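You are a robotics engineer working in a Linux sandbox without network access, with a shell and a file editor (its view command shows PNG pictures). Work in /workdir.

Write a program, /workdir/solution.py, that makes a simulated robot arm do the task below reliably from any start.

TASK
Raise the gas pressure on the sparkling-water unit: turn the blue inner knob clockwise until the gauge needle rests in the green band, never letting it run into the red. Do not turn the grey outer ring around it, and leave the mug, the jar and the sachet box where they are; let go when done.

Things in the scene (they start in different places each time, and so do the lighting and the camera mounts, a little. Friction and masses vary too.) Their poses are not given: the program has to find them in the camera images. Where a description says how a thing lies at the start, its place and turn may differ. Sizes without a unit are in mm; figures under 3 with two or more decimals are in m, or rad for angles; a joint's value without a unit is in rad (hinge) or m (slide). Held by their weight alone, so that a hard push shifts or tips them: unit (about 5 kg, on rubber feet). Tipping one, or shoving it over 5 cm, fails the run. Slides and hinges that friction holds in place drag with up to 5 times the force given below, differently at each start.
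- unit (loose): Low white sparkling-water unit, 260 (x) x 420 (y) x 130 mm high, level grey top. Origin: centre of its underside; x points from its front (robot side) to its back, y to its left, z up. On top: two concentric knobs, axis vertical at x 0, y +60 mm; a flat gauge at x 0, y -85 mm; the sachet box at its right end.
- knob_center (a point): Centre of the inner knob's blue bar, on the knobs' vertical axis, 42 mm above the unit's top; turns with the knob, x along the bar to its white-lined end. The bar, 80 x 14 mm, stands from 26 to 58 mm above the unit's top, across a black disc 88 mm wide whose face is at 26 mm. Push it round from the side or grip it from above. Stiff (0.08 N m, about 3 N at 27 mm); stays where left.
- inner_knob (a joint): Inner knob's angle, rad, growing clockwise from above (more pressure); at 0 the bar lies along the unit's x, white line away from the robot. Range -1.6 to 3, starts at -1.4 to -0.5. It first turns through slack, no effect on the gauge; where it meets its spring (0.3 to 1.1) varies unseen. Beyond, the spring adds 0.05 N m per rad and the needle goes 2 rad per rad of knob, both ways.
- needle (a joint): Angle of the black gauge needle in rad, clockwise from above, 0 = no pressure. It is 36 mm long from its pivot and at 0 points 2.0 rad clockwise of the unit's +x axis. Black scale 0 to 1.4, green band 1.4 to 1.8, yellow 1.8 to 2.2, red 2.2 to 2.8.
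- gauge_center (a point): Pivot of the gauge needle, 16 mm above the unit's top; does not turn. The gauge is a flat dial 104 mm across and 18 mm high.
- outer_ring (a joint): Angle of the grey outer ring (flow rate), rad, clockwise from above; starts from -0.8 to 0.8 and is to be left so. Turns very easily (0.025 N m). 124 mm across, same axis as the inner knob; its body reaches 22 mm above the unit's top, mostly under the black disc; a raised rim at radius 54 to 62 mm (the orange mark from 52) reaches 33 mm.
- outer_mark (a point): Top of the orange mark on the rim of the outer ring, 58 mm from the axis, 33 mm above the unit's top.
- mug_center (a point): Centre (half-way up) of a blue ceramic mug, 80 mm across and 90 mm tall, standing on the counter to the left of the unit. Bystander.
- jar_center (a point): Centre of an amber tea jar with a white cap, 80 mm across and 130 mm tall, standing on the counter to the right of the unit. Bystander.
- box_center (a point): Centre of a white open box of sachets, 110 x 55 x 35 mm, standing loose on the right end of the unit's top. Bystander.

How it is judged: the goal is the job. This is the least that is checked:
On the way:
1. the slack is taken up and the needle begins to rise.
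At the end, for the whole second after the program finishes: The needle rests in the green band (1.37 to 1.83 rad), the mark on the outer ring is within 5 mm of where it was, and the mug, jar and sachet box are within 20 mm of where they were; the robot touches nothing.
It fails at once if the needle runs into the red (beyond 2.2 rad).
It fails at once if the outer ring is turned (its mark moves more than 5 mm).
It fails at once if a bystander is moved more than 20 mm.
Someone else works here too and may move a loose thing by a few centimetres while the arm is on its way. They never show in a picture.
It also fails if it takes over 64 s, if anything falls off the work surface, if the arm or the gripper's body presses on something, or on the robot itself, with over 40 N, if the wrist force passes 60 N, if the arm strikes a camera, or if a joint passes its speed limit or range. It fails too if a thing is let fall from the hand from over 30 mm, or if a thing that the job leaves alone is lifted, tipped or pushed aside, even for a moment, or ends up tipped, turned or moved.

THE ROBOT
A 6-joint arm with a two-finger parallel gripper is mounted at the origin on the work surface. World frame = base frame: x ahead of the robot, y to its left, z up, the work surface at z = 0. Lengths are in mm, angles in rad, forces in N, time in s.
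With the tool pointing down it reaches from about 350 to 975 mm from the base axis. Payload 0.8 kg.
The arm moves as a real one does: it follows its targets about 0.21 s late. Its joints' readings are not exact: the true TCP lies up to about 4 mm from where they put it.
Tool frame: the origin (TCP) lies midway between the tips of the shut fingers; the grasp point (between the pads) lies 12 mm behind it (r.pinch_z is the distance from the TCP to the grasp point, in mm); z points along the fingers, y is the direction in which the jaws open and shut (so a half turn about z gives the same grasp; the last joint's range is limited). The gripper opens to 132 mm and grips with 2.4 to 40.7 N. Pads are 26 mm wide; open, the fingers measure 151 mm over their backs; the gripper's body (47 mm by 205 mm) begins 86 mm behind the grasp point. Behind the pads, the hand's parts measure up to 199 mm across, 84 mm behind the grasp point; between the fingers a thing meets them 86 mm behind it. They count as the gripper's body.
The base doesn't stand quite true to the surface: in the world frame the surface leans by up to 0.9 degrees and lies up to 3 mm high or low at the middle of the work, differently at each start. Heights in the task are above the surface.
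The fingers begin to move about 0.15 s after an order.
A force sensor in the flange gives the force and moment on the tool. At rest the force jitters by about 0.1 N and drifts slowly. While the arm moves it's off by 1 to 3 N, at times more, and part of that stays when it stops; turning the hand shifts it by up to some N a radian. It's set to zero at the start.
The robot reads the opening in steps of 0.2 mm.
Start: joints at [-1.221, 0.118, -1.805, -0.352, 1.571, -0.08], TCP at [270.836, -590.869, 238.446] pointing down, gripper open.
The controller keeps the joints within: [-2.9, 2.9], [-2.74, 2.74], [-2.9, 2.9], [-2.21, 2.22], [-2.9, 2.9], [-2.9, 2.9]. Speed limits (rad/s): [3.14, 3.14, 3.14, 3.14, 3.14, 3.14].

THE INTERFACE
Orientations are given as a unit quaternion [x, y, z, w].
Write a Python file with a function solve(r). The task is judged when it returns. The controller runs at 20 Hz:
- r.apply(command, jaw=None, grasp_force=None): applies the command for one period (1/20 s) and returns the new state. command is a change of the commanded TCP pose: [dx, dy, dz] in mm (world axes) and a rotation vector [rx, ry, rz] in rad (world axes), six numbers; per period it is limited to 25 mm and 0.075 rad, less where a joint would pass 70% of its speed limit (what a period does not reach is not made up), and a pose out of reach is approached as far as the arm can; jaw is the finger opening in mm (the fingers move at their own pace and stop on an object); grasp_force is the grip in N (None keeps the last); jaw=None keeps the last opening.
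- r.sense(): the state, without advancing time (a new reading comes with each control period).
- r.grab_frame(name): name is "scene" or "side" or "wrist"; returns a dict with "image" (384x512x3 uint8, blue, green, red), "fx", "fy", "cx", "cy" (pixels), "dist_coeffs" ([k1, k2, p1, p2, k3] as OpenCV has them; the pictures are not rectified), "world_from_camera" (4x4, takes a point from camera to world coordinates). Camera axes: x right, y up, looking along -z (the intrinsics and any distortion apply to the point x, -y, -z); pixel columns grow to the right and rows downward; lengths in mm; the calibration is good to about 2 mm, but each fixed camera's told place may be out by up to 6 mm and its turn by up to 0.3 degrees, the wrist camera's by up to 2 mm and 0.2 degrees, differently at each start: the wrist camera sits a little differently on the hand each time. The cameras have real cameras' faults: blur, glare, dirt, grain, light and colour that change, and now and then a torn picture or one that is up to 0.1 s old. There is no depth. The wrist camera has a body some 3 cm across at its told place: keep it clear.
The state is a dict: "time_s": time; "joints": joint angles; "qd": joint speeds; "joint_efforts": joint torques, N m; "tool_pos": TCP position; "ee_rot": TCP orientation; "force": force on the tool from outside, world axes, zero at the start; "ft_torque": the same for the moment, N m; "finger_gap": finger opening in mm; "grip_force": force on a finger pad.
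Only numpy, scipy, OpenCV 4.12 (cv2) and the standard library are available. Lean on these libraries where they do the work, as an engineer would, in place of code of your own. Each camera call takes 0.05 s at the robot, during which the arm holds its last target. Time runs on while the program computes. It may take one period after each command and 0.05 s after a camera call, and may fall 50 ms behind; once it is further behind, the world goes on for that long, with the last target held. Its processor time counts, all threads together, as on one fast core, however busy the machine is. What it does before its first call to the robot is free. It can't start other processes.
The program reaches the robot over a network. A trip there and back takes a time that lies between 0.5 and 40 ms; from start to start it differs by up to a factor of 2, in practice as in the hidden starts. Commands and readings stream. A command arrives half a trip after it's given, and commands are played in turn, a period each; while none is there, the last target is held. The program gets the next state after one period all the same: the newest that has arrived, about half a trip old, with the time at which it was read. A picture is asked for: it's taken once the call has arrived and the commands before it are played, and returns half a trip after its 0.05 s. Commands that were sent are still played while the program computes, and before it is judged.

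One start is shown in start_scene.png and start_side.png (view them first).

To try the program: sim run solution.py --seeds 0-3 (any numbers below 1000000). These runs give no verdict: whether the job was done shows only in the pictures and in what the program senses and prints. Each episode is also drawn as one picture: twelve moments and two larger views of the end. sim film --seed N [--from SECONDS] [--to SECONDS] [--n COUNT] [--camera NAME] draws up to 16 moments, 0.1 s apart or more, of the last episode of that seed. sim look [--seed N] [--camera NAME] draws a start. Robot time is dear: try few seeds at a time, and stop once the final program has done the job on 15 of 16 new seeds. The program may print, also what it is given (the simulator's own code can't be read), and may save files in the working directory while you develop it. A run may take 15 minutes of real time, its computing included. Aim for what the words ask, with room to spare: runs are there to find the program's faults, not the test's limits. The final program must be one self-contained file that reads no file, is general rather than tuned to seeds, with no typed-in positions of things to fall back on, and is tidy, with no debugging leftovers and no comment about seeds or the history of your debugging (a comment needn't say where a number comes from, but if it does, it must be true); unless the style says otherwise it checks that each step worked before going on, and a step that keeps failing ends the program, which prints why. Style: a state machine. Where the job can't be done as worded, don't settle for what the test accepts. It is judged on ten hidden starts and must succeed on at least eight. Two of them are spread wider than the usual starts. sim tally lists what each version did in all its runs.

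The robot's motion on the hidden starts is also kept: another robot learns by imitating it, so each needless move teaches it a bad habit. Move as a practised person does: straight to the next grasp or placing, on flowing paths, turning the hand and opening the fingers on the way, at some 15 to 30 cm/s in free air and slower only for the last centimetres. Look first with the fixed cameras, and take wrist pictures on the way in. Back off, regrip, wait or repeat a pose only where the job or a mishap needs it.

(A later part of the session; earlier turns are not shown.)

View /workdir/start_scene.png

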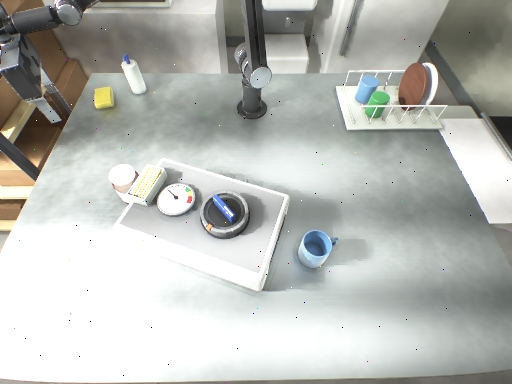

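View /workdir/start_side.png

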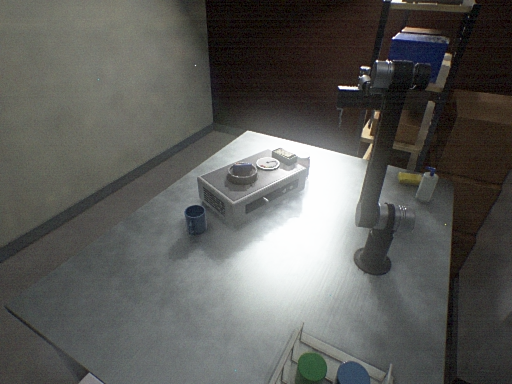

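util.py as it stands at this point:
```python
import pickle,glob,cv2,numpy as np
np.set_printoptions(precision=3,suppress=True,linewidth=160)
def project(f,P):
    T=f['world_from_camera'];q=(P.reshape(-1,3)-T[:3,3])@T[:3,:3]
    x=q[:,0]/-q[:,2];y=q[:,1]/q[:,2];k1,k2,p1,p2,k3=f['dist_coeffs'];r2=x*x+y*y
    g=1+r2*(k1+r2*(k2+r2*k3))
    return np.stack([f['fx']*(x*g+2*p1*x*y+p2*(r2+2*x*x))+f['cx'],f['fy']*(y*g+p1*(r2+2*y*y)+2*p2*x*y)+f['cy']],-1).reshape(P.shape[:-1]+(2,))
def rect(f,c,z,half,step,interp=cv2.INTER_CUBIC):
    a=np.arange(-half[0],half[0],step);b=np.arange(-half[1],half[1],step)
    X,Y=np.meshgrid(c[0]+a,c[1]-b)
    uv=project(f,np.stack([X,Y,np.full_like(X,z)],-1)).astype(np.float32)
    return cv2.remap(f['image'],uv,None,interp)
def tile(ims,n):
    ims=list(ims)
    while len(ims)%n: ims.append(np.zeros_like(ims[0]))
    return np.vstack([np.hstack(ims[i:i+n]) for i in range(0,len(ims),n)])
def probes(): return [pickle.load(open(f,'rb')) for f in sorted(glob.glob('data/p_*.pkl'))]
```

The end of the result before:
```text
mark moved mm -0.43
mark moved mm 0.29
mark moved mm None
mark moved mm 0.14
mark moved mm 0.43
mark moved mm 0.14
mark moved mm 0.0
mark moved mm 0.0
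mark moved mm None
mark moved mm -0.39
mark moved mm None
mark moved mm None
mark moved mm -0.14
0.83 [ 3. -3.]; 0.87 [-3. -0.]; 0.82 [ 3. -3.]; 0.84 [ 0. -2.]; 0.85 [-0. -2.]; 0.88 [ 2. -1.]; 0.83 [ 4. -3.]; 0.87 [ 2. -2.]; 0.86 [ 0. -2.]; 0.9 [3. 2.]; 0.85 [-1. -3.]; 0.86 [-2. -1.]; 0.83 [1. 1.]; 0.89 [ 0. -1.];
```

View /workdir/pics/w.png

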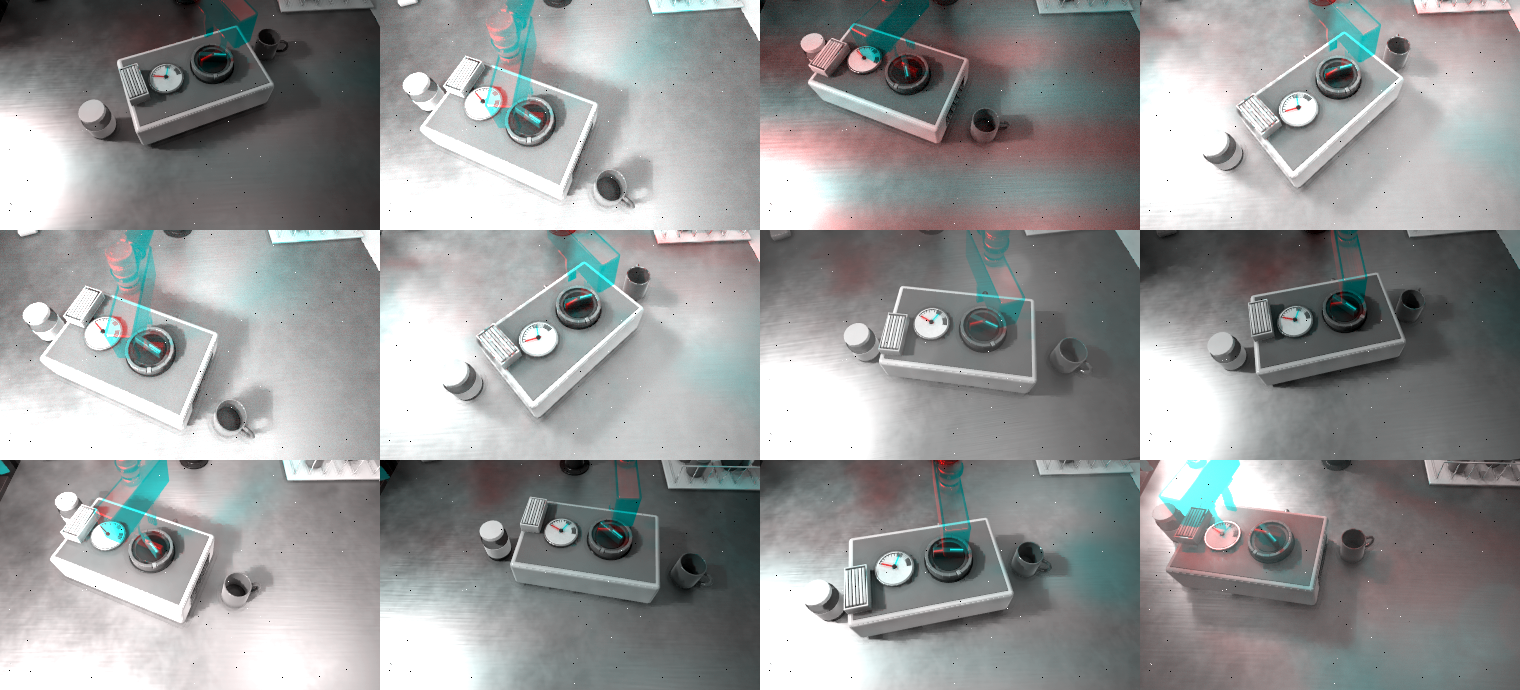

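```bash
cd /workdir; sim run solution.py --seeds 100-107
```

```text
seed 100: ran (10.78 s)
  peaks (forces smoothed over 0.04 s; joint_speed as a share of its limit): {'wrist_N': 3.05, 'joint_speed': 0.38}
  printed:
    done: the scene camera reads the needle at 1.60 rad
seed 101: ran (10.87 s)
  peaks (forces smoothed over 0.04 s; joint_speed as a share of its limit): {'wrist_N': 9.75, 'joint_speed': 0.46}
  printed:
    done: the scene camera reads the needle at 1.59 rad
seed 102: ran (10.62 s)
  peaks (forces smoothed over 0.04 s; joint_speed as a share of its limit): {'wrist_N': 14.43, 'joint_speed': 0.38}
  printed:
    done: the scene camera reads the needle at 1.59 rad
seed 103: ran (10.0 s, 0.05 s of it while the program computed)
  peaks (forces smoothed over 0.04 s; joint_speed as a share of its limit): {'wrist_N': 13.5, 'joint_speed': 0.54}
  printed:
    done: the scene camera reads the needle at 1.58 rad
seed 104: ran (10.93 s)
  peaks (forces smoothed over 0.04 s; joint_speed as a share of its limit): {'wrist_N': 3.2, 'joint_speed': 0.41}
  printed:
    done: the scene camera reads the needle at 1.63 rad
seed 105: ran (11.63 s)
  peaks (forces smoothed over 0.04 s; joint_speed as a share of its limit): {'wrist_N': 12.48, 'joint_speed': 0.4}
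  printed:
    done: the scene camera reads the needle at 1.58 rad
seed 106: ran (10.72 s)
  peaks (forces smoothed over 0.04 s; joint_speed as a share of its limit): {'wrist_N': 10.32, 'joint_speed': 0.43}
  printed:
    done: the side camera reads the needle at 1.60 rad
seed 107: ran (12.23 s)
  peaks (forces smoothed over 0.04 s; joint_speed as a share of its limit): {'wrist_N': 7.61, 'joint_speed': 0.4}
  printed:
    done: the scene camera reads the needle at 1.60 rad
seed 100 drawn, picture: /workdir/pics/film_39_100.png
seed 101 drawn, picture: /workdir/pics/film_39_101.png
seed 102 drawn, picture: /workdir/pics/film_39_102.png
seed 103 drawn, picture: /workdir/pics/film_39_103.png
seed 104 drawn, picture: /workdir/pics/film_39_104.png
seed 105 drawn, picture: /workdir/pics/film_39_105.png
seed 106 drawn, picture: /workdir/pics/film_39_106.png
seed 107 drawn, picture: /workdir/pics/film_39_107.png
8 run
```

```bash
cd /workdir; sim run solution.py --seeds 108-115 | grep -v drawn; python3 -c "
from util import *
fs=sorted(glob.glob('pics/film_*_1[01][0-9].png'),key=lambda f:f[-7:]);print(fs)
I=[cv2.imread(f) for f in fs]
for k in (0,1):
    cv2.imwrite(f'pics/end{k}.png',tile([np.hstack([i[675:1125,:600],cv2.resize(np.vstack([i[55:175,40:240],i[505:625,940:1140]]),(375,450),interpolation=cv2.INTER_CUBIC)]) for i in I[8*k:8*k+8]],2))
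"
```

View /workdir/pics/end0.png

View /workdir/pics/end1.png

```text
seed 108: ran (11.12 s)
  peaks (forces smoothed over 0.04 s; joint_speed as a share of its limit): {'wrist_N': 7.32, 'joint_speed': 0.44}
  printed:
    done: the scene camera reads the needle at 1.59 rad
seed 109: ran (11.03 s)
  peaks (forces smoothed over 0.04 s; joint_speed as a share of its limit): {'wrist_N': 15.61, 'joint_speed': 0.38}
  printed:
    done: the scene camera reads the needle at 1.56 rad
seed 110: ran (11.13 s)
  peaks (forces smoothed over 0.04 s; joint_speed as a share of its limit): {'wrist_N': 8.69, 'joint_speed': 0.4}
  printed:
    done: the scene camera reads the needle at 1.62 rad
seed 111: ran (10.78 s)
  peaks (forces smoothed over 0.04 s; joint_speed as a share of its limit): {'wrist_N': 7.32, 'joint_speed': 0.4}
  printed:
    done: the scene camera reads the needle at 1.58 rad
seed 112: ran (10.75 s)
  peaks (forces smoothed over 0.04 s; joint_speed as a share of its limit): {'wrist_N': 15.56, 'joint_speed': 0.4}
  printed:
    done: the side camera reads the needle at 1.52 rad
seed 113: ran (10.77 s)
  peaks (forces smoothed over 0.04 s; joint_speed as a share of its limit): {'wrist_N': 15.21, 'joint_speed': 0.39}
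  printed:
    done: the scene camera reads the needle at 1.59 rad
seed 114: ran (10.47 s, 0.05 s of it while the program computed)
  peaks (forces smoothed over 0.04 s; joint_speed as a share of its limit): {'wrist_N': 5.21, 'joint_speed': 0.42}
  printed:
    done: the scene camera reads the needle at 1.58 rad
seed 115: ran (10.42 s)
  peaks (forces smoothed over 0.04 s; joint_speed as a share of its limit): {'wrist_N': 5.77, 'joint_speed': 0.39}
  printed:
    done: the scene camera reads the needle at 1.56 rad
8 run
['pics/film_39_100.png', 'pics/film_39_101.png', 'pics/film_39_102.png', 'pics/film_39_103.png', 'pics/film_39_104.png', 'pics/film_39_105.png', 'pics/film_39_106.png', 'pics/film_39_107.png', 'pics/film_47_108.png', 'pics/film_47_109.png', 'pics/film_47_110.png', 'pics/film_47_111.png', 'pics/film_47_112.png', 'pics/film_47_113.png', 'pics/film_47_114.png', 'pics/film_47_115.png']
```

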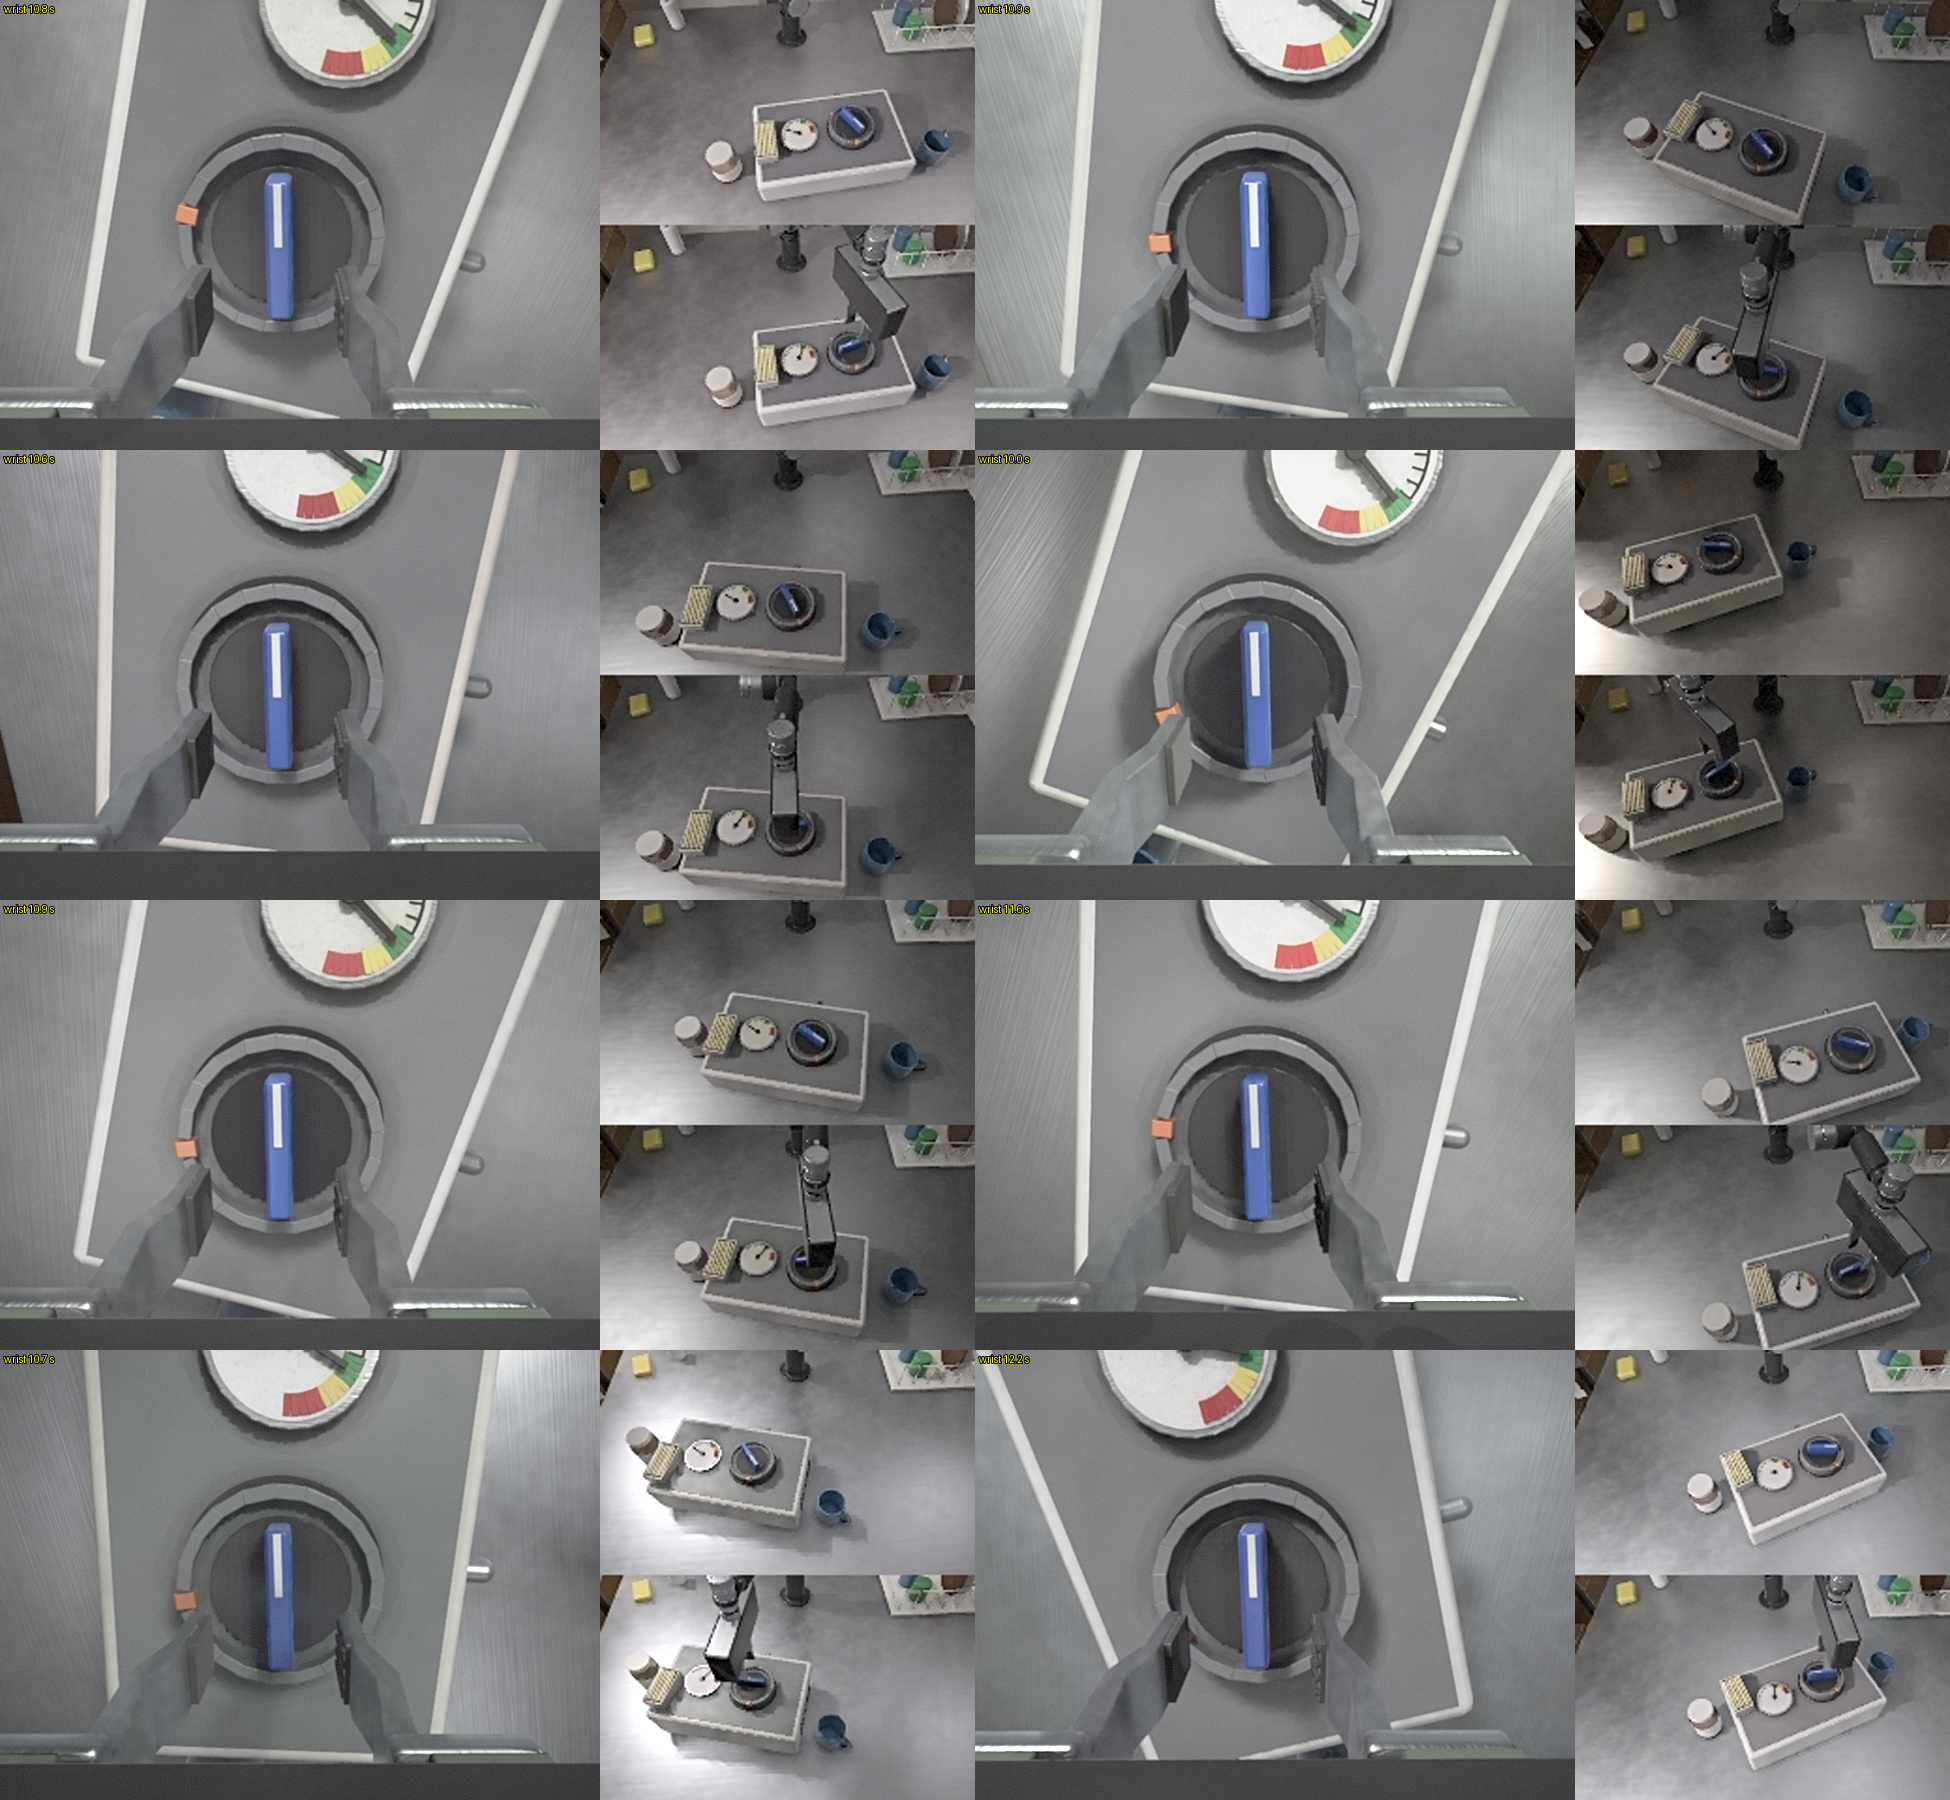

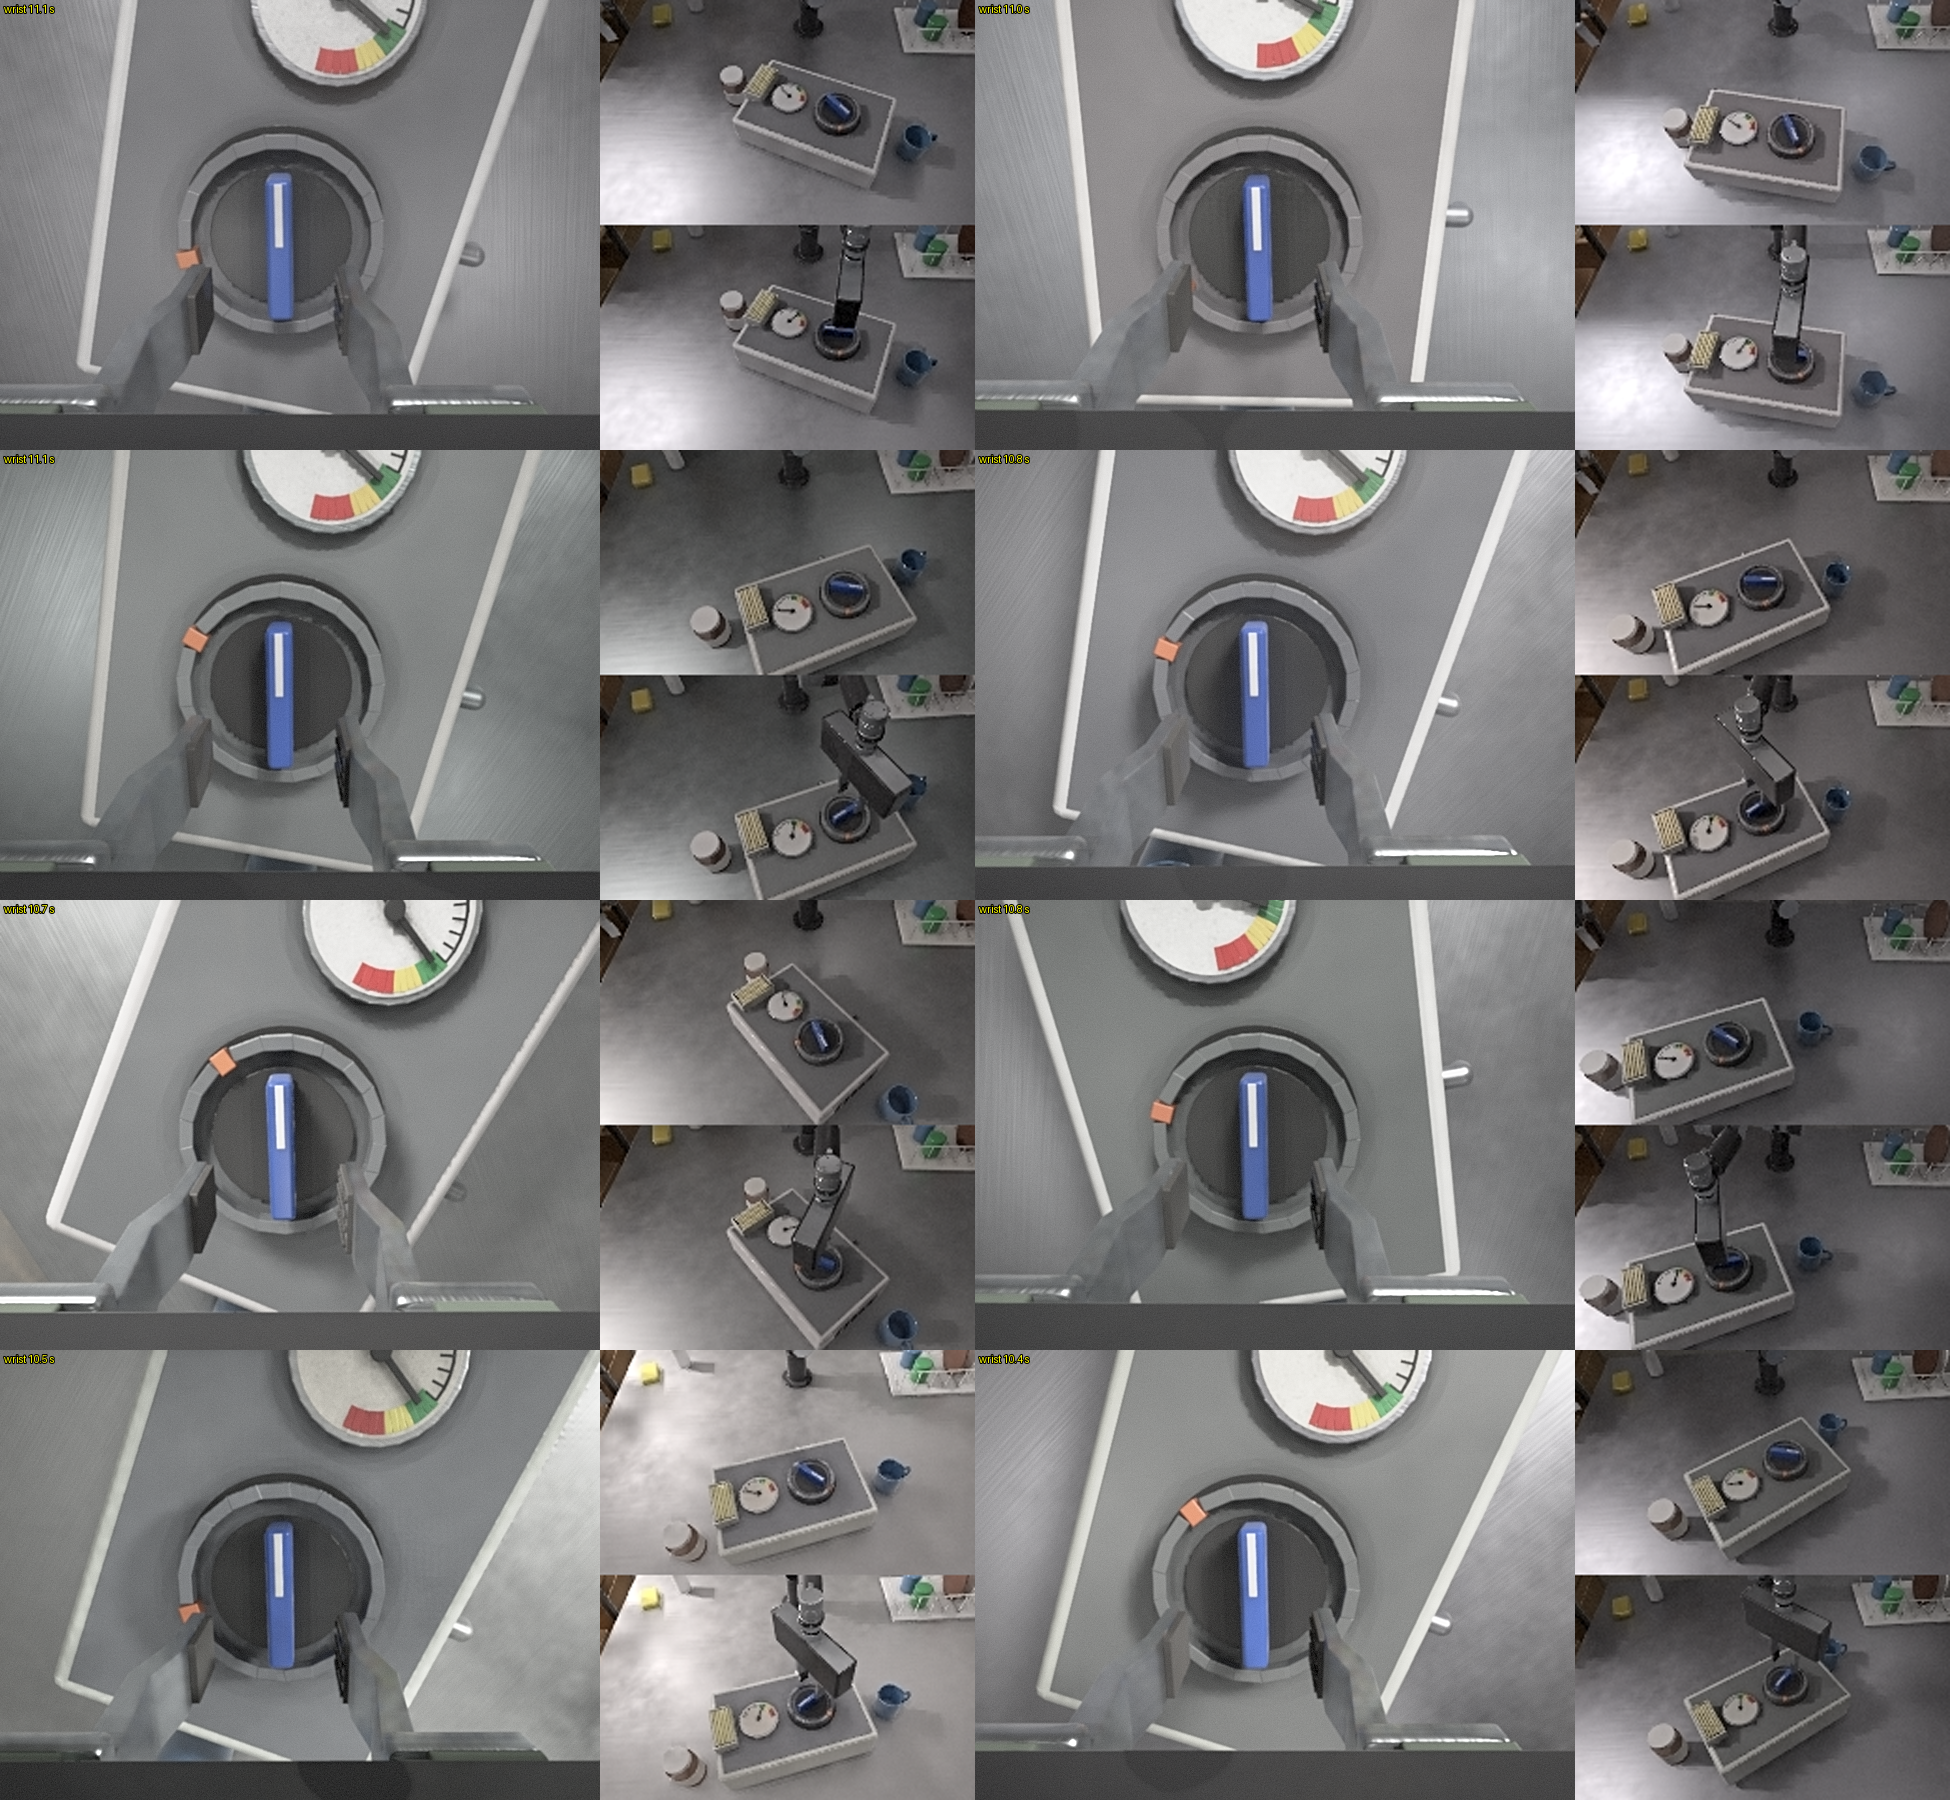

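```bash
cd /workdir; sim tally | tail -20; grep -n -i "seed\|DBG\|open(\|pickle" solution.py; wc -l solution.py
```

```text
version 1, probe.py: 14 runs, on seeds 0-13; peak wrist force 3 N, highest fall 0 mm, largest shift of a thing to be left alone 0 mm
version 2, probe2.py: 3 runs, on seeds 0,6,9; peak wrist force 3 N, highest fall 0 mm, largest shift of a thing to be left alone 0 mm
version 3, dbg.py: 1 runs, on seeds 0; peak wrist force 12 N, highest fall 0 mm, largest shift of a thing to be left alone 0 mm
version 4, dbg.py: 4 runs, on seeds 0,3,6,9; peak wrist force 21 N, highest fall 0 mm, largest shift of a thing to be left alone 0 mm
version 5, dbg.py: 6 runs, on seeds 6,9,20-23; peak wrist force 11 N, highest fall 0 mm, largest shift of a thing to be left alone 0 mm
version 6, f1.py: 1 runs, on seeds 24; peak wrist force 15 N, highest fall 0 mm, largest shift of a thing to be left alone 0 mm
version 7, f2.py: 1 runs, on seeds 25; peak wrist force 6 N, highest fall 0 mm, largest shift of a thing to be left alone 0 mm
version 8, f3.py: 1 runs, on seeds 26; peak wrist force 13 N, highest fall 0 mm, largest shift of a thing to be left alone 0 mm
version 9, solution.py as it stands: 16 runs, on seeds 100-115; peak wrist force 16 N, highest fall 0 mm, largest shift of a thing to be left alone 0 mm
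711 solution.py
```

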